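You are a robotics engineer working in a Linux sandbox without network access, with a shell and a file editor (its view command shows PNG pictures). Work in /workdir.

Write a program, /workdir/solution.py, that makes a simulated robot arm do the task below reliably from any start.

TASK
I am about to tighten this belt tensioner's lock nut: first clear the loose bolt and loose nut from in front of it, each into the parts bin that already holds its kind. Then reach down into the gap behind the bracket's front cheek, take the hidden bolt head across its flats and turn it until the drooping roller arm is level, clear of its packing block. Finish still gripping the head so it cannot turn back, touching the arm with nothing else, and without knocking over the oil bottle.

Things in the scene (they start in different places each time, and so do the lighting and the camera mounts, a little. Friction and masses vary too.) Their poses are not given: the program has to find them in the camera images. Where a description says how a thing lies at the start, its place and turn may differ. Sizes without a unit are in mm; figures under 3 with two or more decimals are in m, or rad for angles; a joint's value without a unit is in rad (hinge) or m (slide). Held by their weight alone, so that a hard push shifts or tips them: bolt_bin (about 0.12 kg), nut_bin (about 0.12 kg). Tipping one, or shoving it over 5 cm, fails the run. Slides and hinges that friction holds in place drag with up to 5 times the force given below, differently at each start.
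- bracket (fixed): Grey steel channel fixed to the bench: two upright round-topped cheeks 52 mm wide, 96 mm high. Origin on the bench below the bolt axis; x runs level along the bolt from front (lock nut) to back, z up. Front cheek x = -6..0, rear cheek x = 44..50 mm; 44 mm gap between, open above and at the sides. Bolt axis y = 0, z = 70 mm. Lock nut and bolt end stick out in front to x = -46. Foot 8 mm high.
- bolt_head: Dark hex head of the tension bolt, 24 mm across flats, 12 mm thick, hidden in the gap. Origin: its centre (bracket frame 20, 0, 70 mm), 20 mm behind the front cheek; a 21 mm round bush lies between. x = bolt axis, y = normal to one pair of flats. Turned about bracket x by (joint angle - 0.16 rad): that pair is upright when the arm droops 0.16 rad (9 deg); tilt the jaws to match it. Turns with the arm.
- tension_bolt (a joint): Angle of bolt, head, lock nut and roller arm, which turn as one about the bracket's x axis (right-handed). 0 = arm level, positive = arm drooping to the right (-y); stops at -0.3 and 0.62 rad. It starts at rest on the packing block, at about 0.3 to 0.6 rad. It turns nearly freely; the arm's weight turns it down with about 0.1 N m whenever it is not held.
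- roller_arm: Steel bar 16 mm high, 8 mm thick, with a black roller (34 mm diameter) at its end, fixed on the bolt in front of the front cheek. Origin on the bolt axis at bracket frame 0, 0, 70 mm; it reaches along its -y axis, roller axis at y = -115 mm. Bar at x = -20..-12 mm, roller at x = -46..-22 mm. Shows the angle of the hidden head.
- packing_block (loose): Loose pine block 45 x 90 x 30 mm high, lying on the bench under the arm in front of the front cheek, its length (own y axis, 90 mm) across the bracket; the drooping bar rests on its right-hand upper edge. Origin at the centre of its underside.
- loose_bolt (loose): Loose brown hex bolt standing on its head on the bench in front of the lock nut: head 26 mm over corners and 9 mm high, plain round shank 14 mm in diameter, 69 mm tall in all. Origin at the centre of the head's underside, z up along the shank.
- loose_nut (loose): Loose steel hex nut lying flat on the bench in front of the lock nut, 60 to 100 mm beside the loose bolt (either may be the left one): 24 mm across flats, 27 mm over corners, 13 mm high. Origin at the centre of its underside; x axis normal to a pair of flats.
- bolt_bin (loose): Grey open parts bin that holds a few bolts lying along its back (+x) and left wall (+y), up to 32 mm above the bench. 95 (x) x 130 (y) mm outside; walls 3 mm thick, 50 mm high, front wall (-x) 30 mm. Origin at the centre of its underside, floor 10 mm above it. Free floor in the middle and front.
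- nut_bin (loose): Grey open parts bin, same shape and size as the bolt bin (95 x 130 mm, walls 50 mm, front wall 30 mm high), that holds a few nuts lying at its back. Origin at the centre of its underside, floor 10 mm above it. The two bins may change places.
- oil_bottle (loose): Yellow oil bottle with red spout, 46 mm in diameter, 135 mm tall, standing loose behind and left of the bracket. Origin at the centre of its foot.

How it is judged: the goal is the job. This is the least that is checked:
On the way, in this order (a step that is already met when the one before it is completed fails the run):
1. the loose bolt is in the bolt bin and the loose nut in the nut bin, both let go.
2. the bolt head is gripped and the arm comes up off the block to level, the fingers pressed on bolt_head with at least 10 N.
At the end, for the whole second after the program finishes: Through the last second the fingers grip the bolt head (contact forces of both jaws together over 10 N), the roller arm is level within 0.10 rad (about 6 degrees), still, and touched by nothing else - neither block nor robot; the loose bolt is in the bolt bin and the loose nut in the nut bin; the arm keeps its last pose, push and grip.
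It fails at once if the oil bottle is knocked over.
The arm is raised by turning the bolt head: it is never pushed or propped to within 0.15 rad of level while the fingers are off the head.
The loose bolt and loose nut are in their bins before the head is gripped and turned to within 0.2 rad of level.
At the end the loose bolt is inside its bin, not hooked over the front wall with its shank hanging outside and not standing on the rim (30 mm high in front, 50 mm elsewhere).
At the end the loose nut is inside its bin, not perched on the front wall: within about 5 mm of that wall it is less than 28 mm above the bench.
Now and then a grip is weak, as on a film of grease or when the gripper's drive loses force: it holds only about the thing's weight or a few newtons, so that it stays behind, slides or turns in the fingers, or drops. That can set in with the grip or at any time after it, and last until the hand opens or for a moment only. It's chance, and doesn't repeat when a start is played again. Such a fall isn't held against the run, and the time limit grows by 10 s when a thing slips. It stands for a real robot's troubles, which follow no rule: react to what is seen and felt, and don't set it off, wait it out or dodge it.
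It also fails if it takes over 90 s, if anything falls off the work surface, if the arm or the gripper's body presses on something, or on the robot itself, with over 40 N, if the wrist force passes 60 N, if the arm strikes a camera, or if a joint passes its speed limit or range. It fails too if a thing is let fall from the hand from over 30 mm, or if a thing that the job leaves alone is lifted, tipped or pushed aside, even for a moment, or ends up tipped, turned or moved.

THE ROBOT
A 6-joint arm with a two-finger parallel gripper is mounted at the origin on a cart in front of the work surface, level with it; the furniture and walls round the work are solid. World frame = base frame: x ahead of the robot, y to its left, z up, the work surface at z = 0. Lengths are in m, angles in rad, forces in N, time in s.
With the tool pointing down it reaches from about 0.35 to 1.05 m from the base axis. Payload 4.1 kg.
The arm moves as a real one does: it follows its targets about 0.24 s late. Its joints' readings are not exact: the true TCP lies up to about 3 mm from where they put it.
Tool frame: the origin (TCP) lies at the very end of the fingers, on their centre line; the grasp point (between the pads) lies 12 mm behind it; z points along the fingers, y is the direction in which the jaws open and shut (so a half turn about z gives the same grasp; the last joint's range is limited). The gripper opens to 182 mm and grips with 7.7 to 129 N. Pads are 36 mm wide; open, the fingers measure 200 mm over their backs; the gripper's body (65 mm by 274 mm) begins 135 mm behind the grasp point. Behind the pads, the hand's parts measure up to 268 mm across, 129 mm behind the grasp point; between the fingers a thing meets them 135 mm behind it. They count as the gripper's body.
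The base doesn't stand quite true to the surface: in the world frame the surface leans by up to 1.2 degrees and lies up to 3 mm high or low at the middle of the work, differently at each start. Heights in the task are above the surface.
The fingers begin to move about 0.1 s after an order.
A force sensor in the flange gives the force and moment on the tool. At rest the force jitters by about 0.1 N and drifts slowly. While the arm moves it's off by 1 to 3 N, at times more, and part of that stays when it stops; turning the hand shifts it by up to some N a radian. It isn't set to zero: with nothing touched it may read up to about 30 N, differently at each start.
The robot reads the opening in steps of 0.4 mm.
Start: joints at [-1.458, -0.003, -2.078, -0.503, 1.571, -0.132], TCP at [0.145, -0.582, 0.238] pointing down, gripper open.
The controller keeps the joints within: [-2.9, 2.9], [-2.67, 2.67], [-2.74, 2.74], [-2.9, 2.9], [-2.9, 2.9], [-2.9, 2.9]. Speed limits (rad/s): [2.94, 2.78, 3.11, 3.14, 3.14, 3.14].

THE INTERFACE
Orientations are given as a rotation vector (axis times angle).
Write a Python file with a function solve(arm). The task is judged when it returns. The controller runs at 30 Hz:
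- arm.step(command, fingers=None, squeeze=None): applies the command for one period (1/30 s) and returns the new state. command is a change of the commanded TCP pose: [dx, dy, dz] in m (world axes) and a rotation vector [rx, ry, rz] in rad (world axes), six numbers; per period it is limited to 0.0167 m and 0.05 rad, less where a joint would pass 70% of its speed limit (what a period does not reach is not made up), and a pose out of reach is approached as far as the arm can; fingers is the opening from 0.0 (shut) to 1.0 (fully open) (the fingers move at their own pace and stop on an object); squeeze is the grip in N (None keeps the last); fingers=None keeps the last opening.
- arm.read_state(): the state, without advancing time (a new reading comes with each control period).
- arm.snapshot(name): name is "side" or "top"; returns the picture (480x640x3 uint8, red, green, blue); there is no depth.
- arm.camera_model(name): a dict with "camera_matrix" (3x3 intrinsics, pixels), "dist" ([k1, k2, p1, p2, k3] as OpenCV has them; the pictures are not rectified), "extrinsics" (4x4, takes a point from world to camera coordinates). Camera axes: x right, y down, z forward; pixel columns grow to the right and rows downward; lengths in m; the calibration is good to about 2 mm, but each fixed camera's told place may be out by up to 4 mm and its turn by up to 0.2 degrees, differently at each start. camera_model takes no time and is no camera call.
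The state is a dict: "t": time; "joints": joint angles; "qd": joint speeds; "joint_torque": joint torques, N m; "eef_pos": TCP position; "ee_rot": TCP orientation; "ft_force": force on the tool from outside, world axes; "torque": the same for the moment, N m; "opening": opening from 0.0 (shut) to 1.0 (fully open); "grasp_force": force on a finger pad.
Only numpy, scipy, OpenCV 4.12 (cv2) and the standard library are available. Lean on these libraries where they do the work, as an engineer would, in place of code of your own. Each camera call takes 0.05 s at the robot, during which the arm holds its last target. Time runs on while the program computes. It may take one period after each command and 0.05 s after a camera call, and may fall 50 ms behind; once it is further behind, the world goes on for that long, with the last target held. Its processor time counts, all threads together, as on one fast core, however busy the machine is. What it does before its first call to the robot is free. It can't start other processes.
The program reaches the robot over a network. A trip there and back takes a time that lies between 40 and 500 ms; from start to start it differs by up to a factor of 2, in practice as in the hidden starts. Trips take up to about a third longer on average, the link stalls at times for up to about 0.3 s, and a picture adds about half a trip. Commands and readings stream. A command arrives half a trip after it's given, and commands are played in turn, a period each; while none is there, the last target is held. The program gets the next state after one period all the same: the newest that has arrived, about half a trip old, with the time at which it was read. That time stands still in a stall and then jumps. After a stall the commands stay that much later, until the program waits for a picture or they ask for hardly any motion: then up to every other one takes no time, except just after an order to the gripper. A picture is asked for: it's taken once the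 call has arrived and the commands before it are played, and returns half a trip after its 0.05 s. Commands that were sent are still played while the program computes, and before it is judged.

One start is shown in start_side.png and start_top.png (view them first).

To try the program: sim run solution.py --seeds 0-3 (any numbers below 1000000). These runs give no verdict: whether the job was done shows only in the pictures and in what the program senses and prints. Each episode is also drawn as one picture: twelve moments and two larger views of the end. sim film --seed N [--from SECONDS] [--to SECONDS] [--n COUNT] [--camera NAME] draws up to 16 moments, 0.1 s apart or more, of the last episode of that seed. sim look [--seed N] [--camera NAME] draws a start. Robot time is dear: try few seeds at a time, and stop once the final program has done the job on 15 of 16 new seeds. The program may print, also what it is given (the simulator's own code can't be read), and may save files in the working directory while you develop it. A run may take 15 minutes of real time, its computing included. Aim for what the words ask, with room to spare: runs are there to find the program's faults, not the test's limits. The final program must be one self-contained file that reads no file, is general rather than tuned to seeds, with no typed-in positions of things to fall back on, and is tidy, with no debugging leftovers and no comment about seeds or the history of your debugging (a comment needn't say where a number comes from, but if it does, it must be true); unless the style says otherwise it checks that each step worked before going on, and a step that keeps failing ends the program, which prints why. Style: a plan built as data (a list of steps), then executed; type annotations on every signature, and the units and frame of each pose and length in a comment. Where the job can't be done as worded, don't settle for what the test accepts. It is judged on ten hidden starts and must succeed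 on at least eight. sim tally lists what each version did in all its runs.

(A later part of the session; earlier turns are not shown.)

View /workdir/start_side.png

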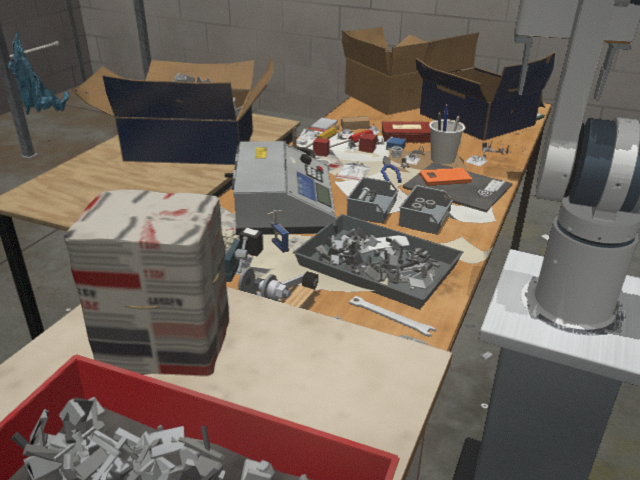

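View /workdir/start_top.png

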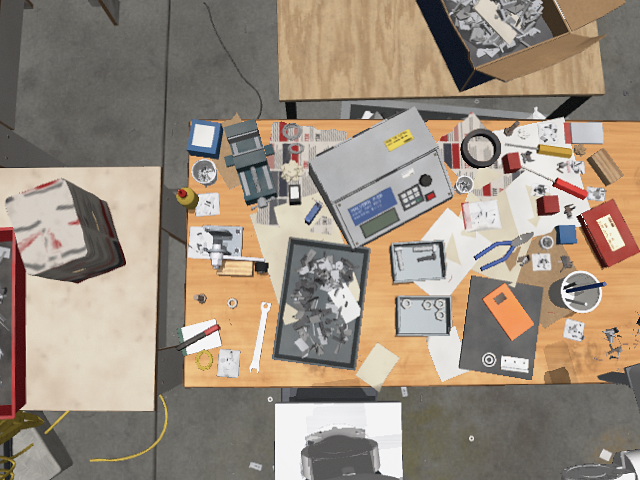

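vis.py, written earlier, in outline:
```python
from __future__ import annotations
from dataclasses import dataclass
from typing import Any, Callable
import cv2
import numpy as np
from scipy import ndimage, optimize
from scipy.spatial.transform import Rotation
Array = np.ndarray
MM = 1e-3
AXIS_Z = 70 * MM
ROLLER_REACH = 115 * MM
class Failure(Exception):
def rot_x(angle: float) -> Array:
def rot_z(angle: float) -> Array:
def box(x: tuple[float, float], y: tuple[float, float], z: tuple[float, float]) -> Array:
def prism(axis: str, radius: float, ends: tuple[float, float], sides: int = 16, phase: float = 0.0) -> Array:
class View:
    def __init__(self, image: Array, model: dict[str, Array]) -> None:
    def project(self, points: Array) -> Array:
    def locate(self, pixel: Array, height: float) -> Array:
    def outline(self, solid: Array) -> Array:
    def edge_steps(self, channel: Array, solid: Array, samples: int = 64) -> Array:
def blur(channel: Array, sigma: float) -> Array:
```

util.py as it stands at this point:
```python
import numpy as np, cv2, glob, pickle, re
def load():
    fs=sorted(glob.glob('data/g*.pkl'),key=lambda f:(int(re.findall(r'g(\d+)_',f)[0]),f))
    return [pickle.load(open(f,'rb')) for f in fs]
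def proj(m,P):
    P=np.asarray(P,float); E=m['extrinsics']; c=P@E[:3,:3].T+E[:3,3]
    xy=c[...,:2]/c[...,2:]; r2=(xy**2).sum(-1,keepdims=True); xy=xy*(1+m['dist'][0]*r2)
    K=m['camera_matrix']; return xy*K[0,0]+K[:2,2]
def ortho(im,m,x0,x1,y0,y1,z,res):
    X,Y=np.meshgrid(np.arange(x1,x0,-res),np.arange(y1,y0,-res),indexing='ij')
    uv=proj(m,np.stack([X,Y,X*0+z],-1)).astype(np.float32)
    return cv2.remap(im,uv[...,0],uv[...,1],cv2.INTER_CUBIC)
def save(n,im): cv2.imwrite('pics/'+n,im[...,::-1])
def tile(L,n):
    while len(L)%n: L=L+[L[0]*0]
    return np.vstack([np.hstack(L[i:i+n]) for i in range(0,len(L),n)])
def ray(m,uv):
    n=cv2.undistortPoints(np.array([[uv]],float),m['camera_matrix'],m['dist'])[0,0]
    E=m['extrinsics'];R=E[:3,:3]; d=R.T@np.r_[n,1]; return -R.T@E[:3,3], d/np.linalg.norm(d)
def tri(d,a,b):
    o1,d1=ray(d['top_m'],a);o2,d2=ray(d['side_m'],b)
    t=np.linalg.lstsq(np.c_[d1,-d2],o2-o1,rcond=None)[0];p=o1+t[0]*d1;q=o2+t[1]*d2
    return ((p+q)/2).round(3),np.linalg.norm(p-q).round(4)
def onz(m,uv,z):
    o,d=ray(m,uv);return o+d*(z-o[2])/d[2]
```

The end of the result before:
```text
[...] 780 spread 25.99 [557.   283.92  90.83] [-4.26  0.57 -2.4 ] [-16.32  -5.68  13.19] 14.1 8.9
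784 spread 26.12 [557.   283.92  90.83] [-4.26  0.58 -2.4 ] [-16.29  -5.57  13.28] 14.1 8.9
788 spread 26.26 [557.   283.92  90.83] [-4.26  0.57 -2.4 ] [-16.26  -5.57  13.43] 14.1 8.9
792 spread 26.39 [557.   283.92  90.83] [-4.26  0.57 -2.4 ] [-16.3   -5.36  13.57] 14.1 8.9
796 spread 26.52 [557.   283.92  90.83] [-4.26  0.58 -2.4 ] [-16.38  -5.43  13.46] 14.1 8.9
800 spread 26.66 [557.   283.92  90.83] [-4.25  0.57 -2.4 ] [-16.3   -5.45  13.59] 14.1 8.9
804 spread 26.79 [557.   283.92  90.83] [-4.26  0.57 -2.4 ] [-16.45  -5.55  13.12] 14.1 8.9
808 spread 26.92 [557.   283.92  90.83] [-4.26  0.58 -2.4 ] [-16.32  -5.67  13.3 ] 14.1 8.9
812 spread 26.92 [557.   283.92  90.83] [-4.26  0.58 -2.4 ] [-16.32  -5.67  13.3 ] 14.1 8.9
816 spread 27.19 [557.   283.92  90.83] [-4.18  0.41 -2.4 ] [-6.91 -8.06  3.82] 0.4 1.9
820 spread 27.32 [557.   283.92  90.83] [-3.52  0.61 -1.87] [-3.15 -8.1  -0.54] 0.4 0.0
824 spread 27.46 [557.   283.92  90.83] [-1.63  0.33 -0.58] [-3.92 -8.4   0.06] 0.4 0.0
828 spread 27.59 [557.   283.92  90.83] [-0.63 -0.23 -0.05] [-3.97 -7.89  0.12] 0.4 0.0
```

```bash
cd /workdir; cat > vis2.py <<'E'
from vis import *
REACH=(0.30,0.90)

def plan_view(view, channel, centre, yaw, half, pitch):
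    xs, ys = (np.arange(-h, h + pitch / 2, pitch) for h in half)
    grid = np.stack(np.meshgrid(xs, ys, [0.0], indexing="ij"), axis=-1)[:, :, 0] @ rot_z(yaw).T + centre
    pixels = view.project(grid).astype(np.float32)
    return cv2.remap(channel, pixels, None, cv2.INTER_LINEAR, borderMode=cv2.BORDER_REPLICATE), grid

def peaks(score, spacing, count):
    found = np.argwhere(score == ndimage.maximum_filter(score, spacing))
    return found[np.argsort(-score[tuple(found.T)])[:count]]

BIN=np.vstack([box((-47.5,47.5),(-65,65),(0,30)),box((-30,47.5),(-65,65),(50,50))])
def find_bins(view):
    pitch=2.5*MM; nx,ny=19,26
    cands=[]
    for yaw in np.arange(-0.3,0.31,0.05):
        light,grid=plan_view(view,view.light,np.array([.55,0,.04]),yaw,(.35,.6),pitch)
        warm,_=plan_view(view,view.warmth,np.array([.55,0,.04]),yaw,(.35,.6),pitch)
        score=np.ones_like(light)
        for axis,(off,ln) in enumerate(((nx,ny),(ny,nx))):
            sm=lambda c: np.gradient(ndimage.uniform_filter1d(c,2*ln-3,axis=1-axis),axis=axis)
            e=np.minimum(np.abs(np.gradient(light,axis=axis))+3*np.abs(np.gradient(warm,axis=axis)),.25)
            e=ndimage.maximum_filter1d(ndimage.uniform_filter1d(e,2*ln-3,axis=1-axis),3,axis=axis)
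            score*=np.roll(e,off,axis)*np.roll(e,-off,axis)
        grey=ndimage.uniform_filter((np.abs(warm)<.12).astype('f'),(2*nx-3,2*ny-3))
        fl=np.hypot(*np.gradient(light)); flat=np.roll(ndimage.uniform_filter((fl<.04).astype('f'),(9,22)),(7,0),(0,1))
        score=np.maximum(score,0)**.25*grey**4*flat
        cands+=[(score[i,j],grid[i,j],yaw) for i,j in peaks(score,25,4)]
    cands.sort(key=lambda c:-c[0]); out=[]
    for c in cands:
        if all(np.linalg.norm(c[1]-o[1])>.08 for o in out): out.append(c)
    return out[:4]
E
cat > t2.py <<'E'
from util import *
from vis2 import *
import time
D=load()
def draw(v,S,c,w=(50,40),f=5):
    u,vv=v.project(c).astype(int);o=np.array([u-w[0],vv-w[1]])
    im=cv2.resize(v.image[o[1]:o[1]+2*w[1],o[0]:o[0]+2*w[0]].astype('uint8'),None,fx=f,fy=f,interpolation=cv2.INTER_CUBIC)
    for s in S: cv2.polylines(im,[np.round(((v.outline(s)-o+.5)*f-.5)*16).astype(np.int32)],True,(0,255,0),1,cv2.LINE_AA,4)
    return im
L=[]
for d in D:
    v=View(d['top'][0],d['top_m']);t=time.time();o=find_bins(v)
    print([(round(float(c[0]),3),c[1][:2].round(2).tolist()) for c in o],round(time.time()-t,2))
    S=[];W=blur(v.warmth,.8);Li=blur(v.light,.8)
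    for c in o[:2]:
        so=lambda p:BIN@rot_z(p[2]).T+[p[0],p[1],0]
        p,s=maximise(lambda p:v.edge_steps(W,so(p),128).sum(),np.r_[c[1][:2],c[2]],np.array([.002,.002,.03]))
        S.append(so(p)); print('   ',((p-np.r_[c[1][:2],c[2]])*1e3).round(1),s)
    L.append(draw(v,S,np.array([.44,-.2,0]),(40,62),4))
save('a.png',tile(L,6))
E
python3 t2.py
```

View /workdir/pics/a.png

```text
[(0.249, [0.37, -0.22]), (0.245, [0.5, -0.19]), (0.138, [0.6, 0.15]), (0.118, [0.29, 0.02])] 0.4
    [ 1.1 -3.5 20.2] 21.18351887576255
    [  4.8  -4.7 -24.9] 17.320416619219515
[(0.249, [0.36, -0.21]), (0.244, [0.5, -0.2]), (0.135, [0.6, 0.14]), (0.116, [0.29, 0.02])] 0.38
    [  2.7  -4.4 -12.9] 21.6307218555634
    [  1.   -4.3 -30.9] 17.84430471415523
[(0.247, [0.49, -0.22]), (0.246, [0.37, -0.21]), (0.139, [0.6, 0.14]), (0.111, [0.09, 0.5])] 0.37
    [  0.    0.2 -28.5] 17.4336773811883
    [  1.2  -8.8 -47.5] 20.74967008798259
[(0.249, [0.51, -0.2]), (0.246, [0.37, -0.22]), (0.138, [0.6, 0.15]), (0.115, [0.3, 0.02])] 0.39
    [ 3.  -0.6 -1.7] 17.232493148581355
    [ 2.1 -5.4 11.1] 21.0481467801548
[(0.243, [0.36, -0.22]), (0.242, [0.49, -0.21]), (0.135, [0.6, 0.15]), (0.125, [0.29, 0.01])] 0.36
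    [ 1.1 -1.7 14.8] 22.010378482213035
    [ 2.7 -8.8  7.1] 15.995166912855963
[(0.25, [0.37, -0.21]), (0.244, [0.51, -0.23]), (0.147, [0.6, 0.15]), (0.122, [0.29, 0.02])] 0.39
    [  0.6   0.6 -20.3] 9.022761224958325
    [ 0.1 -2.7  5.1] 16.058743106354264
[(0.247, [0.38, -0.21]), (0.244, [0.5, -0.21]), (0.14, [0.43, -0.65]), (0.13, [0.6, 0.14])] 0.34
    [ -0.6   3.2 -31.5] 7.929738048341388
    [  1.5   0.2 -16.7] 14.924251934254755
[(0.25, [0.39, -0.21]), (0.247, [0.52, -0.24]), (0.136, [0.6, 0.14]), (0.118, [0.29, 0.01])] 0.36
    [ -1.9  -3.  -11.1] 25.65322291308334
    [  4.2 -10.6   2.2] 12.911512808931988
[(0.246, [0.37, -0.21]), (0.238, [0.51, -0.19]), (0.145, [0.6, 0.14]), (0.13, [0.1, 0.49])] 0.39
    [ 1.4 -4.3 31.5] 19.524894649497067
    [ 1.9 -7.6 17. ] 16.157026143825746
[(0.247, [0.39, -0.22]), (0.222, [0.51, -0.24]), (0.15, [0.6, 0.15]), (0.132, [0.29, 0.01])] 0.36
    [-2.6 -9.1 -5.9] 24.23054127799474
    [  3.7  -9.2 -25.5] 10.348952773081987
[(0.247, [0.51, -0.2]), (0.246, [0.38, -0.2]), (0.145, [0.6, 0.15]), (0.112, [0.29, 0.02])] 0.37
    [-0.1 -1.5  6.7] 14.344373886643247
    [-0.6 -2.7 17.9] 16.551194239648005
[(0.248, [0.48, -0.21]), (0.246, [0.36, -0.21]), (0.138, [0.59, 0.14]), (0.12, [0.29, 0.01])] 0.35
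    [ 3.8 -3.5 10.2] 19.816511425629958
    [ 2.8 -3.8 -1.4] 22.760359886407166
```

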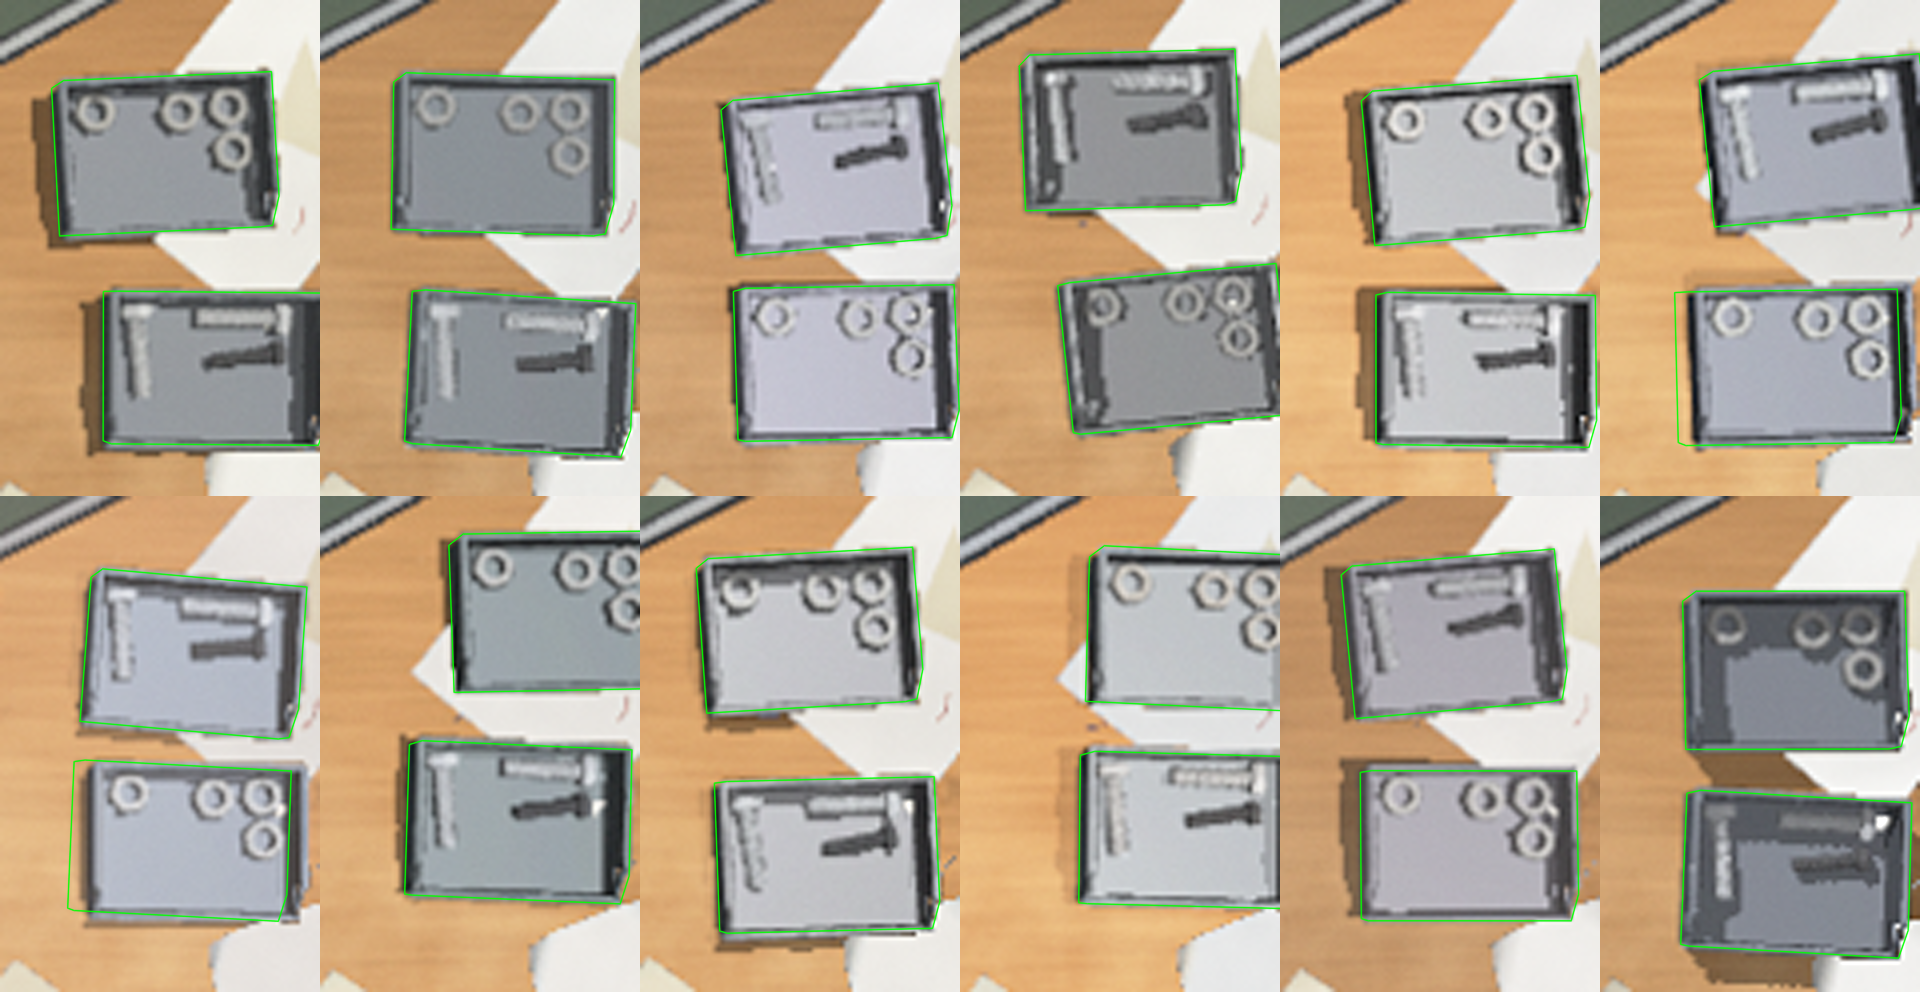

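```bash
cd /workdir; cat > solution.py <<'E'
"""Clear the loose bolt and nut into their bins, then hold the tensioner's arm level by its bolt head.

Lengths are in m, angles in rad, forces in N and times in s; `n * MM` is n millimetres.
Frames:
  world    the robot's base: x ahead, y left, z up.
  bracket  on the bench below the bolt axis: x along the bolt to the back, z up.
  bin      centre of a bin's underside: x to its back wall, z up.
  tool     at the fingertips (TCP): z along the fingers, y the way the jaws move.

The cameras place things to within several mm, too coarse for the gap, and the arm is too stiff
to feel its way over a slow link. So the jaws, whose force is limited, serve as calipers on the
bracket's rear cheek.
"""
from __future__ import annotations

from dataclasses import dataclass, field
from typing import Any, Callable

import cv2
import numpy as np
from scipy import ndimage, optimize
from scipy.spatial.transform import Rotation

Array = np.ndarray
MM = 1e-3
UP = np.array([0.0, 0.0, 1.0])


class Failure(Exception):
    """A step did not work; the message says why."""


# ---------------------------------------------------------------- geometry

def rot_x(angle: float) -> Array:
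    c, s = np.cos(angle), np.sin(angle)
    return np.array([[1, 0, 0], [0, c, -s], [0, s, c]])


def rot_z(angle: float) -> Array:
    c, s = np.cos(angle), np.sin(angle)
    return np.array([[c, -s, 0], [s, c, 0], [0, 0, 1]])


def box(x: tuple[float, float], y: tuple[float, float], z: tuple[float, float]) -> Array:
    """Corners (m) of a box whose extents are given in mm."""
    return MM * np.array([[a, b, c] for a in x for b in y for c in z], float)


def prism(axis: str, radius: float, ends: tuple[float, float], sides: int = 16, phase: float = 0.0) -> Array:
    """Corners (m) of a regular prism along "x" or "z"; its corner radius and ends are given in mm."""
    angles = phase + np.arange(sides) * 2 * np.pi / sides
    corners = MM * np.array([[radius * np.cos(a), radius * np.sin(a), e] for a in angles for e in ends])
    return corners if axis == "z" else corners[:, [2, 0, 1]]


@dataclass(frozen=True)
class Frame:
    """An upright frame."""
    origin: Array  # m, world
    yaw: float  # rad about world z

    def world(self, points: Any) -> Array:
        """Points (m) of this frame in the world."""
        return np.asarray(points) @ rot_z(self.yaw).T + self.origin

    def local(self, points: Array) -> Array:
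        """World points (m) in this frame."""
        return (points - self.origin) @ rot_z(self.yaw)


def on_bench(pose: Array) -> Frame:
    """The frame at world x, y (m) and yaw (rad) on the nominal bench."""
    return Frame(np.array([pose[0], pose[1], 0.0]), float(pose[2]))


def pointing_down(yaw: float, tilt: float = 0.0) -> Rotation:
    """Tool orientation (world) with the jaws along y of a frame at `yaw`, tilted about its x (rad)."""
    return Rotation.from_matrix(rot_z(yaw) @ rot_x(tilt + np.pi))


# Tensioner; m, bracket frame.
AXIS_Z = 70 * MM
CHEEK_RADIUS = 26 * MM
CHEEK_THICKNESS = 6 * MM
REAR_CHEEK_X = 47 * MM
GAP_X = 22 * MM
HEAD_WIDTH = 24 * MM
FLATS_UPRIGHT = 0.16  # rad of droop at which the head's flats stand upright
FOOT = box((0, 71), (-51, 51), (0, 4))  # the part behind the bar, measured in the pictures

# What turns with the bolt; m, roller arm frame. Hub and lock nut were measured in the pictures.
HEX_PHASE = np.pi / 6 - FLATS_UPRIGHT
ROLLER = prism("x", 17, (-46, -22)) + [0, -115 * MM, 0]
HEAD = prism("x", 13.9, (14, 26), 6, HEX_PHASE)
BAR = box((-20, -12), (-123, 0), (-8, 8))
HUB = prism("x", 17, (-22, -6))
LOCK_NUT = prism("x", 13.9, (-39, -22), 6, HEX_PHASE)

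# Bins; m, bin frame.
BIN_SHAPE = np.vstack([box((-47.5, 47.5), (-65, 65), (0, 30)), box((-30, 47.5), (-65, 65), (50, 50))])
BIN_FLOOR = 10 * MM


# ---------------------------------------------------------------- vision

def blur(channel: Array, sigma: float) -> Array:
    return cv2.GaussianBlur(channel, (0, 0), sigma)


def peaks(score: Array, spacing: int, count: int) -> Array:
    """Row and column of the `count` highest local maxima."""
    found = np.argwhere(score == ndimage.maximum_filter(score, spacing))
    return found[np.argsort(-score[tuple(found.T)])[:count]]


def maximise(score: Callable[[Array], float], start: Any, steps: Any) -> tuple[Array, float]:
    """The best parameters near `start`, and their score; `steps` sets each parameter's scale."""
    start, steps, n = np.array(start), np.array(steps), len(start)
    options = {"initial_simplex": np.vstack([np.zeros(n), np.eye(n)]), "xatol": 0.05, "fatol": np.inf, "maxfev": 150}
    best = optimize.minimize(lambda u: -score(start + u * steps), np.zeros(n), method="Nelder-Mead", options=options)
    return start + best.x * steps, -best.fun


class View:
    """A picture with its camera model."""

    def __init__(self, image: Array, model: dict[str, Array]) -> None:
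        self.matrix, self.dist = np.array(model["camera_matrix"]), np.array(model["dist"])
        extrinsics = np.array(model["extrinsics"])
        self.rot, self.shift = extrinsics[:3, :3], extrinsics[:3, 3]
        self.centre = -self.rot.T @ self.shift  # m, world
        self.image = image.astype(np.float32)
        red, blue = self.image[..., 0], self.image[..., 2]
        self.warmth = (red - blue) / (red + blue + 10)  # high on wood, near 0 on steel, blind to shadows
        self.light = np.log(self.image.mean(axis=2) + 20)

    def project(self, points: Array) -> Array:
        """Pixels of world points (m). Both lenses distort radially only."""
        local = points @ self.rot.T + self.shift
        xy = local[..., :2] / local[..., 2:]
        r2 = (xy ** 2).sum(axis=-1, keepdims=True)
        return xy * (1 + r2 * (self.dist[0] + r2 * self.dist[1])) * np.diag(self.matrix)[:2] + self.matrix[:2, 2]

    def at_height(self, point: Array, height: float) -> Array:
        """Where the line of sight through a world point (m) is at world z = `height` (m)."""
        ray = point - self.centre
        return self.centre + ray * (height - self.centre[2]) / ray[2]

    def plan(self, channel: Array, frame: Frame, half: tuple[float, float], pitch: float) -> tuple[Array, Array]:
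        """A channel resampled on a frame's xy plane (rows along x; m), and each sample's world point (m)."""
        xs, ys = (np.arange(-h, h + pitch / 2, pitch) for h in half)
        grid = frame.world(np.stack(np.meshgrid(xs, ys, [0.0], indexing="ij"), axis=-1)[:, :, 0])
        pixels = self.project(grid).astype(np.float32)
        return cv2.remap(channel, pixels, None, cv2.INTER_LINEAR, borderMode=cv2.BORDER_REPLICATE), grid

    def outline(self, solid: Array) -> Array:
        """Pixels of the silhouette of a convex solid given by its corners (m, world)."""
        return cv2.convexHull(self.project(solid).astype(np.float32))[:, 0].astype(float)

    def contrast(self, channel: Array, solid: Array, samples: int = 64) -> float:
        """How much a channel rises outwards across a convex solid's (m, world) silhouette, summed along it."""
        hull = self.outline(solid)
        edges = np.roll(hull, -1, axis=0) - hull
        lengths = np.linalg.norm(edges, axis=1) + 1e-9
        ends = np.cumsum(lengths)
        along = (np.arange(samples) + 0.5) * ends[-1] / samples
        k = np.searchsorted(ends, along)
        tangent = edges[k] / lengths[k, None]
        points = hull[k] + tangent * (along - ends[k] + lengths[k])[:, None]
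        out = 0.7 * tangent[:, ::-1] * [1, -1]
        values = ndimage.map_coordinates(channel, np.vstack([points + out, points - out]).T[::-1], order=1)
        return float((values[:samples] - values[samples:]).mean() * ends[-1])


WORKSPACE = Frame(np.array([0.55, 0.0, 30 * MM]), 0.0)  # middle of the arm's reach over the bench, world
WORKSPACE_HALF = (0.35, 0.6)  # m along x and y
PITCH = 2.5 * MM  # about one pixel of the top camera on the bench


def turned(bracket: Frame, droop: float, solid: Array) -> Array:
    """World points (m) of a solid of the roller arm frame when the arm droops by `droop` (rad)."""
    return bracket.world(solid @ rot_x(droop).T + AXIS_Z * UP)


def find_tensioner(top: View) -> tuple[Frame, float]:
    """The bracket frame and the arm's droop (rad): fits the tensioner's outline around each roller-like spot."""
    def scorer(sigma: float) -> Callable[[Array], float]:
        warmth, light = blur(top.warmth, sigma), blur(top.light, sigma)

        def score(pose: Array) -> float:
            bracket, droop = on_bench(pose), pose[3]
            steel = [bracket.world(FOOT)] + [turned(bracket, droop, s) for s in (BAR, HUB, LOCK_NUT)]
            dark = [turned(bracket, droop, s) for s in (ROLLER, HEAD)]
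            return 3 * sum(top.contrast(warmth, s) for s in steel) + sum(top.contrast(light, s) for s in dark)
        return score

    light, grid = top.plan(top.light, WORKSPACE, WORKSPACE_HALF, PITCH)
    droop = 0.45
    roller = rot_x(droop) @ ROLLER.mean(axis=0)
    guesses = [np.array([*(grid[i, j] - rot_z(yaw) @ roller)[:2], yaw, droop])
               for i, j in peaks(blur(light, 7) - blur(light, 3.5), 15, 25) for yaw in np.arange(-0.42, 0.43, 0.06)]
    coarse = scorer(1.5)
    fits = [maximise(coarse, guess, (3 * MM, 3 * MM, 0.03, 0.06)) for guess in sorted(guesses, key=coarse)[-3:]]
    pose, score = maximise(scorer(0.7), max(fits, key=lambda fit: fit[1])[0], (MM, MM, 0.01, 0.03))
    if score < 60 or not 0.2 < pose[3] < 0.7:
        raise Failure("the tensioner is not to be seen")
    return on_bench(pose), float(pose[3])


def find_bins(top: View) -> list[Frame]:
    """The two bins: grey rectangles of the right size with a bare floor at the front."""
    half = (19, 26)  # samples from a bin's centre to its walls, along x and y
    found = []
    for yaw in np.arange(-0.3, 0.31, 0.075):
        plane = Frame(WORKSPACE.origin + 10 * MM * UP, yaw)
        both, grid = top.plan(np.dstack([top.light, top.warmth]), plane, WORKSPACE_HALF, PITCH)
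        light, warmth = both[..., 0], both[..., 1]
        walls = np.ones_like(light)
        for axis in (0, 1):
            edge = np.minimum(abs(np.gradient(light, axis=axis)) + 3 * abs(np.gradient(warmth, axis=axis)), 0.25)
            edge = ndimage.uniform_filter1d(edge, 2 * half[1 - axis] - 3, axis=1 - axis)
            edge = ndimage.maximum_filter1d(edge, 3, axis=axis)
            walls *= np.roll(edge, half[axis], axis) * np.roll(edge, -half[axis], axis)
        grey = ndimage.uniform_filter(np.float32(abs(warmth) < 0.12), [2 * h - 3 for h in half])
        bare = np.roll(ndimage.uniform_filter(np.float32(np.hypot(*np.gradient(light)) < 0.04), (9, 22)), 7, axis=0)
        score = abs(walls) ** 0.25 * grey ** 4 * bare
        found += [(score[i, j], np.array([*grid[i, j, :2], yaw])) for i, j in peaks(score, 25, 4)]
    bins: list[Frame] = []
    for score, pose in sorted(found, key=lambda f: -f[0]):
        if score > 0.16 and len(bins) < 2 and all(np.linalg.norm(pose[:2] - b.origin[:2]) > 80 * MM for b in bins):
            for sigma in (3.0, 0.8):
                warmth = blur(top.warmth, sigma)
                pose, _ = maximise(lambda p: top.contrast(warmth, on_bench(p).world(BIN_SHAPE), 128),
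                                   pose, (2 * MM, 2 * MM, 0.03))
            bins.append(on_bench(pose))
    if len(bins) < 2:
        raise Failure("the two bins are not to be seen")
    return bins


def ring_likeness(top: View, bin_: Frame) -> float:
    """How much the three most nut-like things in a bin look like nuts, up to 1."""
    light, _ = top.plan(top.light, Frame(bin_.origin + 22 * MM * UP, bin_.yaw), (50 * MM, 68 * MM), MM)
    radius = np.hypot(*np.mgrid[-15:16, -15:16])
    ring = blur(np.float32((radius > 7) & (radius < 12.5)), 1.2)
    match = cv2.matchTemplate(light, ring, cv2.TM_CCOEFF_NORMED)
    return float(match[tuple(peaks(match, 21, 3).T)].mean())


def nut_solid(spot: Frame) -> Array:
    """A nut lying flat (m, world), with flats facing the frame's y."""
    return spot.world(prism("z", 13.7, (0, 13), 6))


def standing_bolt_solids(spot: Frame) -> list[Array]:
    """Head and shank (m, world) of a bolt standing on its head."""
    return [spot.world(prism("z", 12.2, (0, 9))), spot.world(prism("z", 7, (55, 69)))]


def find_loose_parts(top: View, bracket: Frame) -> tuple[Frame, Frame]:
    """The standing bolt and the nut: small islands on the wood in front of the lock nut, the bolt the browner."""
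    area = Frame(bracket.world([-140 * MM, 0, 10 * MM]), bracket.yaw)
    warmth, grid = top.plan(top.warmth, area, (100 * MM, 130 * MM), MM)
    wood = np.percentile(warmth, 65)
    labels, count = ndimage.label(warmth < 0.7 * wood)
    islands = []
    for mask in (labels == k for k in range(1, count + 1)):
        filled = ndimage.binary_fill_holes(mask)
        points = grid[filled]
        centre = points.mean(axis=0)
        if 330 < len(points) < 900 and np.linalg.norm(points - centre, axis=1).max() < 24 * MM:
            islands.append((np.median(warmth[mask]), centre))
    pairs = [(a, b) for a in islands for b in islands
             if a[0] > b[0] + 0.03 and 45 * MM < np.linalg.norm(a[1] - b[1]) < 125 * MM]
    if not pairs:
        raise Failure("the loose bolt and nut are not to be seen in front of the lock nut")
    (_, bolt), (_, nut) = min(pairs, key=lambda p: np.linalg.norm((p[0][1] + p[1][1]) / 2 - area.origin))
    smooth = blur(top.warmth, 0.7)
    bolt, _ = maximise(lambda p: sum(top.contrast(smooth, s) for s in standing_bolt_solids(on_bench([*p, 0]))),
                       top.at_height(bolt, 25 * MM)[:2], (MM, MM))
    fits = [maximise(lambda p: top.contrast(smooth, nut_solid(on_bench(p))), [*nut[:2], yaw], (MM, MM, 0.2))
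            for yaw in (0, np.pi / 6)]
    return on_bench([*bolt, 0]), on_bench(max(fits, key=lambda fit: fit[1])[0])


def seen_droop(before: View, after: View, bracket: Frame, droop: float) -> float:
    """The arm's droop (rad) in `after`, from how far the roller has swung since `before`, when it was `droop`."""
    def fit(view: View, guesses: list[Array], solid: Callable[[Array], Array], steps: Any) -> Array:
        light = blur(view.light, 1.0)

        def score(p: Array) -> float:
            return view.contrast(light, solid(p))
        return maximise(score, max(guesses, key=score), steps)[0]

    across = before.rot[:2]  # the picture's axes in the world
    span = np.arange(-12, 13, 3) * MM
    slip = fit(before, [np.array([u, v]) for u in span for v in span],
               lambda p: turned(bracket, droop, ROLLER) + p @ across, (MM, MM)) @ across
    return float(fit(after, [np.array([a, 0.0]) for a in np.arange(-0.3, 0.62, 0.03)],
                     lambda p: turned(bracket, p[0], ROLLER) + slip + p[1] * across[0], (0.02, MM))[0])


# ---------------------------------------------------------------- robot

PERIOD = 1 / 30
STROKE = 182 * MM  # the jaws' full opening
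PAD_DEPTH = 12 * MM  # from the TCP back to the grasp point, along tool z
TOP_SPEED = 0.42  # m/s
TOP_TURN = 1.35  # rad/s


class Robot:
    """Smooth moves and jaw orders on top of the streaming interface."""

    def __init__(self, arm: Any) -> None:
        self.arm = arm
        self.state = arm.read_state()
        self.history = [self.state]  # each new reading, oldest first
        self.goal = self.position.copy()  # commanded TCP; m, world
        self.goal_rot = self.rotation  # commanded tool orientation, world

    @property
    def position(self) -> Array:
        """Measured TCP; m, world."""
        return np.array(self.state["eef_pos"])

    @property
    def rotation(self) -> Rotation:
        """Measured tool orientation, world."""
        return Rotation.from_rotvec(self.state["ee_rot"])

    @property
    def opening(self) -> float:
        """Distance between the pads, m."""
        return self.state["opening"] * STROKE

    def recent(self, key: str, span: float) -> Array:
        """Readings of one quantity over at least the last `span` seconds."""
        older = [k for k, s in enumerate(self.history) if s["t"] <= self.state["t"] - span]
        return np.array([s[key] for s in self.history[older[-1] if older else 0:]])

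    def force(self) -> Array:
        """Smoothed force on the tool, sensor offset included; N, world."""
        return self.recent("ft_force", 0.09).mean(axis=0)

    def look(self, camera: str) -> View:
        return View(self.arm.snapshot(camera), self.arm.camera_model(camera))

    def step(self, position: Array, rotation: Rotation, opening: float | None = None,
             squeeze: float | None = None) -> None:
        """One period towards a TCP pose (m, world), with an optional jaw order (m, N)."""
        command = np.concatenate([position - self.goal, (rotation * self.goal_rot.inv()).as_rotvec()])
        self.state = self.arm.step(command, None if opening is None else opening / STROKE, squeeze)
        self.goal, self.goal_rot = position, rotation
        if self.state["t"] > self.history[-1]["t"]:
            self.history = self.history[-60:] + [self.state]

    def order_jaws(self, opening: float, squeeze: float | None = None) -> None:
        self.step(self.goal, self.goal_rot, opening, squeeze)

    def wait(self, timeout: float, until: Callable[[], bool] = bool) -> bool:
        """Holds the pose for `timeout` seconds or until a condition is met; tells whether it was."""
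        for _ in range(round(timeout / PERIOD)):
            self.step(self.goal, self.goal_rot)
            if until():
                return True
        return False

    def follow(self, path: Callable[[float], tuple[Array, Rotation]], duration: float,
               until: Callable[[], bool] = bool) -> bool:
        """Eases along TCP poses (m, world) given over 0..1; stops early, and says so, if a condition is met."""
        count = int(np.ceil(duration / PERIOD))
        for u in np.arange(1, count + 1) / count:
            self.step(*path(u * u * (3 - 2 * u)))
            if until():
                return True
        return False

    def move(self, position: Array, rotation: Rotation | None = None, speed: float = TOP_SPEED,
             until: Callable[[], bool] = bool) -> bool:
        """A straight move of the TCP (m, world) at a peak `speed` (m/s); `until` as in `follow`."""
        start, start_rot = self.goal, self.goal_rot
        turn = np.zeros(3) if rotation is None else (rotation * start_rot.inv()).as_rotvec()
        distance = np.linalg.norm(position - start)
        duration = max(1.5 * distance / speed, 1.5 * np.linalg.norm(turn) / TOP_TURN, 1.8 * distance ** 0.5, PERIOD)
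        return self.follow(lambda u: (start + u * (position - start), Rotation.from_rotvec(u * turn) * start_rot),
                           duration, until)

    def rise(self, height: float, until: Callable[[], bool] = bool) -> bool:
        """Straight up to world z = `height` (m), unless already above it."""
        return self.move(self.goal + max(height - self.goal[2], 0) * UP, until=until)

    def settle(self, tolerance: float = 1.5 * MM) -> None:
        """Waits until the TCP rests within `tolerance` (m) of its goal."""
        def arrived(within: float) -> bool:
            return (np.linalg.norm(self.position - self.goal) < within
                    and np.ptp(self.recent("eef_pos", 0.09), axis=0).max() < 0.3 * MM)
        if not self.wait(2.5, lambda: arrived(tolerance)) and not self.wait(1.5, lambda: arrived(3.5 * MM)):
            raise Failure("the arm does not reach its pose")

    def open(self, opening: float) -> None:
        """Sets the jaws to `opening` (m) and waits for it."""
        self.order_jaws(opening)
        if not self.wait(3.0, lambda: abs(self.opening - opening) < 1.5 * MM):
            raise Failure("the jaws are blocked")

    def close(self, squeeze: float) -> float:
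        """Shuts the jaws with `squeeze` (N) and returns the opening (m) at which they stop."""
        before = self.opening
        self.order_jaws(0.0, squeeze)
        self.wait(3.0, lambda: self.opening < before - MM and np.ptp(self.recent("opening", 0.19)) * STROKE < 0.5 * MM)
        return self.opening


# ---------------------------------------------------------------- the job

TRAVEL_Z = 0.125  # m, world: fingertips or a carried part's underside clear the bracket and the bins
LIGHT_SQUEEZE = 8.0  # N
HEAD_SQUEEZE = 35.0  # N


@dataclass
class Part:
    """A loose part and the way it is held and put down."""
    name: str
    spot: Frame  # centre of its underside as the top camera has it, with the jaws to close along its y
    bin: Frame
    width: tuple[float, float]  # m, range of the opening when it is held
    grip_z: float  # m, fingertips above its underside
    place: tuple[float, float]  # m, bin frame: x and y of the free floor
    squeeze: float  # N
    slides: bool  # whether it has room to slide up between the pads when it is set down


@dataclass
class Job:
    """What is known about the scene."""
    robot: Robot
    side: View = field(init=False)  # the side picture at the start
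    top: View = field(init=False)  # the top picture at the start
    seen: Frame = field(init=False)  # the bracket as the top camera has it
    bracket: Frame = field(init=False)  # the bracket as the arm's readings have it
    droop: float = field(init=False)  # rad, the arm on its block
    parts: dict[str, Part] = field(default_factory=dict)
    bin_bench_z: float | None = None  # m, world: the bench under the bins, once felt

    def felt(self, point: Array) -> Array:
        """A point near the bracket (m, world) from the top camera's terms into the arm's."""
        return point + self.bracket.origin - self.seen.origin


def survey(job: Job) -> None:
    """Finds everything in the pictures while the arm is out of the way."""
    job.top, job.side = job.robot.look("top"), job.robot.look("side")
    job.seen, job.droop = find_tensioner(job.top)
    job.bracket = job.seen
    bolt_bin, nut_bin = sorted(find_bins(job.top), key=lambda b: ring_likeness(job.top, b))
    bolt, nut = find_loose_parts(job.top, job.seen)
    # The jaws close along world x, give or take, which keeps the wide hand off the raised table on the left.
    nut_yaw = np.pi / 2 + (nut.yaw - np.pi / 2 + np.pi / 6) % (np.pi / 3) - np.pi / 6
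    job.parts = {
        "bolt": Part("bolt", Frame(bolt.origin, np.pi / 2), bolt_bin, (11 * MM, 17 * MM), 44 * MM,
                     (-18 * MM, -5 * MM), 12.0, True),
        "nut": Part("nut", Frame(nut.origin, nut_yaw), nut_bin, (21 * MM, 30 * MM), 4.5 * MM,
                    (-14 * MM, 8 * MM), 20.0, False),
    }


def caliper(job: Job, tips: Array, opening: float) -> tuple[Array, float]:
    """Shuts the jaws lightly at `tips` (m, bracket frame) until one of them meets the cheek.

    Returns where that fingertip's inner edge touches (m, bracket frame) and the opening there (m).
    """
    robot = job.robot
    robot.move(job.bracket.world(tips), speed=0.12)
    robot.settle(2.5 * MM)
    before = robot.force()
    width = robot.close(LIGHT_SQUEEZE)
    jaw_axis = robot.rotation.apply([0, 1, 0])
    side = np.sign((robot.force() - before) @ jaw_axis)
    touch = job.bracket.local(robot.position + side * width / 2 * jaw_axis)
    robot.order_jaws(opening)
    robot.wait(0.25)
    return touch, width


def gauge_axis(job: Job) -> None:
    """Finds the bolt axis in y and z from the rear cheek's straight sides and a chord of its round top."""
    robot, opening, x = job.robot, 76 * MM, REAR_CHEEK_X - 4 * MM
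    robot.rise(TRAVEL_Z)
    robot.order_jaws(opening)
    robot.move(job.bracket.world([x, 0, TRAVEL_Z]), pointing_down(job.bracket.yaw))
    robot.settle(5 * MM)
    touch, width = caliper(job, np.array([x, 0, AXIS_Z - 10 * MM]), opening)
    if not 2 * CHEEK_RADIUS - 2 * MM < width < opening - 2 * MM:
        raise Failure(f"the rear cheek measures {width / MM:.1f} mm across")
    y, height = touch[1] - np.sign(touch[1]) * CHEEK_RADIUS, AXIS_Z + 17 * MM
    for _ in range(4):
        touch, width = caliper(job, np.array([x, y, height]), opening)
        above_axis = np.sqrt(max(CHEEK_RADIUS ** 2 - (touch[1] - y) ** 2, 0))
        if width < 20 * MM:
            height -= 8 * MM
        elif above_axis < 12 * MM:
            height += 8 * MM
        else:
            job.bracket = Frame(job.bracket.world([0, y, touch[2] - above_axis - AXIS_Z]), job.bracket.yaw)
            return
    raise Failure("the top of the rear cheek is not where it was seen")


def gauge_gap(job: Job) -> None:
    """Finds the gap along the bolt by pinching the top of the rear cheek."""
    robot, opening = job.robot, 32 * MM
    robot.rise(TRAVEL_Z)
    robot.order_jaws(opening)
    robot.move(job.bracket.world([REAR_CHEEK_X, 0, TRAVEL_Z]), pointing_down(job.bracket.yaw + np.pi / 2))
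    robot.settle(5 * MM)
    touch, width = caliper(job, np.array([REAR_CHEEK_X, 0, AXIS_Z + 20 * MM]), opening)
    if not CHEEK_THICKNESS - 2 * MM < width < opening - 2 * MM:
        raise Failure(f"the rear cheek measures {width / MM:.1f} mm thick")
    offset = touch[0] - REAR_CHEEK_X
    job.bracket = Frame(job.bracket.world([offset - np.sign(offset) * CHEEK_THICKNESS / 2, 0, 0]), job.bracket.yaw)


def clear_part(job: Job, name: str) -> None:
    """Picks up a loose part and puts it on the free floor of its bin."""
    robot, part = job.robot, job.parts[name]

    def lost() -> bool:
        return robot.opening < part.width[0]

    tips = job.felt(part.spot.origin) + part.grip_z * UP
    robot.rise(TRAVEL_Z)
    robot.order_jaws(part.width[1] + 24 * MM)
    robot.move(np.append(tips[:2], TRAVEL_Z), pointing_down(part.spot.yaw))
    robot.settle(5 * MM)
    robot.move(tips, speed=0.15)
    robot.settle()
    if not part.width[0] < robot.close(part.squeeze) < part.width[1]:
        raise Failure(f"the jaws stopped at {robot.opening / MM:.1f} mm, not on the {name}")
    held_z = robot.position[2] - tips[2] + part.grip_z
    floor = part.bin.world([*part.place, BIN_FLOOR + held_z])
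    carry_z = 0.09 + part.grip_z
    if robot.rise(carry_z, lost) or robot.move(np.append(floor[:2], carry_z), pointing_down(part.bin.yaw), until=lost):
        raise Failure(f"the {name} slipped out of the jaws")
    robot.settle(5 * MM)
    if part.slides:
        robot.move(floor + 14 * MM * UP, speed=0.15)
        robot.settle(3 * MM)
        before = robot.force()

        def down() -> bool:
            return robot.state["ft_force"][2] - before[2] > 5.0
        if robot.move(floor - 11 * MM * UP, speed=0.025, until=down) or robot.wait(1.0, down):
            job.bin_bench_z = robot.position[2] - floor[2]
    else:
        robot.move(floor + (10 * MM if job.bin_bench_z is None else job.bin_bench_z + 3 * MM) * UP, speed=0.12)
        robot.settle(2 * MM)
    if lost():
        raise Failure(f"the {name} slipped out of the jaws")
    robot.open(robot.opening + 14 * MM)
    robot.rise(TRAVEL_Z)


def head_pose(bracket: Frame, droop: float, back: float = 0.0) -> tuple[Array, Rotation]:
    """TCP pose (m, world) for the head's flats at `droop` (rad), drawn `back` (m) along the fingers."""
    rotation = pointing_down(bracket.yaw, droop - FLATS_UPRIGHT)
    return bracket.world([GAP_X, 0, AXIS_Z]) + rotation.apply([0, 0, PAD_DEPTH - back]), rotation


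def level_arm(job: Job) -> None:
    robot, bracket = job.robot, job.bracket
    start = job.droop - 0.03
    robot.rise(bracket.origin[2] + 0.112)
    robot.order_jaws(40 * MM)
    robot.move(*head_pose(bracket, start, 56 * MM))
    robot.settle(1.2 * MM)
    robot.move(*head_pose(bracket, start), speed=0.06)
    robot.settle(1.0 * MM)
    robot.close(HEAD_SQUEEZE)
    robot.follow(lambda u: head_pose(bracket, start * (1 - u)), 2.5)
    robot.wait(1.5)
    print("seen droop", seen_droop(job.side, robot.look("side"), job.seen, job.droop))


@dataclass(frozen=True)
class Step:
    name: str
    action: Callable[..., None]
    args: tuple[Any, ...] = ()
    tries: int = 2


PLAN = [
    Step("survey the bench", survey),
    Step("gauge the bolt axis", gauge_axis),
    Step("put the bolt in its bin", clear_part, ("bolt",), 1),
    Step("put the nut in its bin", clear_part, ("nut",), 1),
    Step("gauge the gap", gauge_gap),
    Step("level the arm", level_arm),
]


def run(step: Step, job: Job) -> bool:
    """Tries a step until it works or its tries are used up."""
    for attempt in range(1, step.tries + 1):
        try:
            step.action(job, *step.args)
            return True
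        except Failure as why:
            print(f"{step.name}, try {attempt} of {step.tries}: {why}")
    return False


def solve(arm: Any) -> None:
    job = Job(Robot(arm))
    for step in PLAN:
        if not run(step, job):
            print(f"Stopped: could not {step.name}.")
            return
    print("Done: parts in their bins, arm held level.")
E
cat > t3.py <<'E'
from util import *
from solution import *
import time,sys
D=load()[int(sys.argv[1]) if len(sys.argv)>1 else 0:]
def draw(v,S,c,w=(50,40),f=5):
    u,vv=v.project(c).astype(int);o=np.array([u-w[0],vv-w[1]])
    im=cv2.resize(v.image[o[1]:o[1]+2*w[1],o[0]:o[0]+2*w[0]].astype('uint8'),None,fx=f,fy=f,interpolation=cv2.INTER_CUBIC)
    for s in S: cv2.polylines(im,[np.round(((v.outline(s)-o+.5)*f-.5)*16).astype(np.int32)],True,(0,255,0),1,cv2.LINE_AA,4)
    return im
L=[];M=[]
for d in D:
    t=time.process_time();v=View(d['top'][0],d['top_m']);b,th=find_tensioner(v);t1=time.process_time()-t
    B=sorted(find_bins(v),key=lambda b:ring_likeness(v,b));bo,nu=find_loose_parts(v,b);t=time.process_time()-t
    print(b.origin[:2].round(4),round(b.yaw,3),round(th,3),[round(ring_likeness(v,x),2) for x in B],b.local(bo.origin)[:2].round(3),b.local(nu.origin)[:2].round(3),round(t1,2),round(t,2))
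    L.append(draw(v,[b.world(FOOT),nut_solid(nu)]+standing_bolt_solids(bo)+[turned(b,th,s) for s in (ROLLER,HEAD,BAR,HUB,LOCK_NUT)],b.origin+[-.05,-.03,0],(45,58),3.5))
    M.append([v.plan(v.image,Frame(x.origin+[0,0,.02],x.yaw),(.06,.08),.0004)[0][::-1,::-1] for x in B])
save('a.png',tile(L[:12],6));save('b.png',np.hstack(np.mean(M,0)).astype('uint8'))
E
python3 t3.py
```

View /workdir/pics/a.png

View /workdir/pics/b.png

```text
[0.5425 0.3196] 0.115 0.457 [0.45, 0.71] [-0.135  0.043] [-0.12  -0.044] 0.36 0.61
[0.5316 0.2874] -0.144 0.477 [0.38, 0.68] [-0.136 -0.039] [-0.119  0.042] 0.33 0.57
[0.5537 0.2998] 0.108 0.438 [0.42, 0.47] [-0.123 -0.039] [-0.134  0.035] 0.35 0.59
[0.5505 0.3212] -0.036 0.468 [0.4, 0.58] [-0.122 -0.044] [-0.123  0.038] 0.33 0.59
[0.5338 0.2906] 0.015 0.44 [0.41, 0.64] [-0.115  0.041] [-0.116 -0.035] 0.33 0.59
[0.5622 0.2888] 0.019 0.434 [0.44, 0.65] [-0.123  0.045] [-0.119 -0.035] 0.32 0.57
[0.5445 0.2777] -0.039 0.461 [0.42, 0.63] [-0.135  0.031] [-0.117 -0.038] 0.34 0.6
[0.5278 0.2864] -0.138 0.474 [0.43, 0.67] [-0.128  0.034] [-0.127 -0.044] 0.32 0.55
[0.5789 0.2756] 0.13 0.489 [0.41, 0.55] [-0.119 -0.035] [-0.127  0.037] 0.32 0.57
[0.5375 0.2935] 0.19 0.435 [0.38, 0.57] [-0.126  0.034] [-0.132 -0.037] 0.32 0.56
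[0.5596 0.2756] -0.034 0.381 [0.39, 0.63] [-0.12  -0.037] [-0.117  0.043] 0.35 0.61
[0.5104 0.2816] -0.131 0.505 [0.38, 0.76] [-0.13  -0.047] [-0.123  0.034] 0.36 0.6
```

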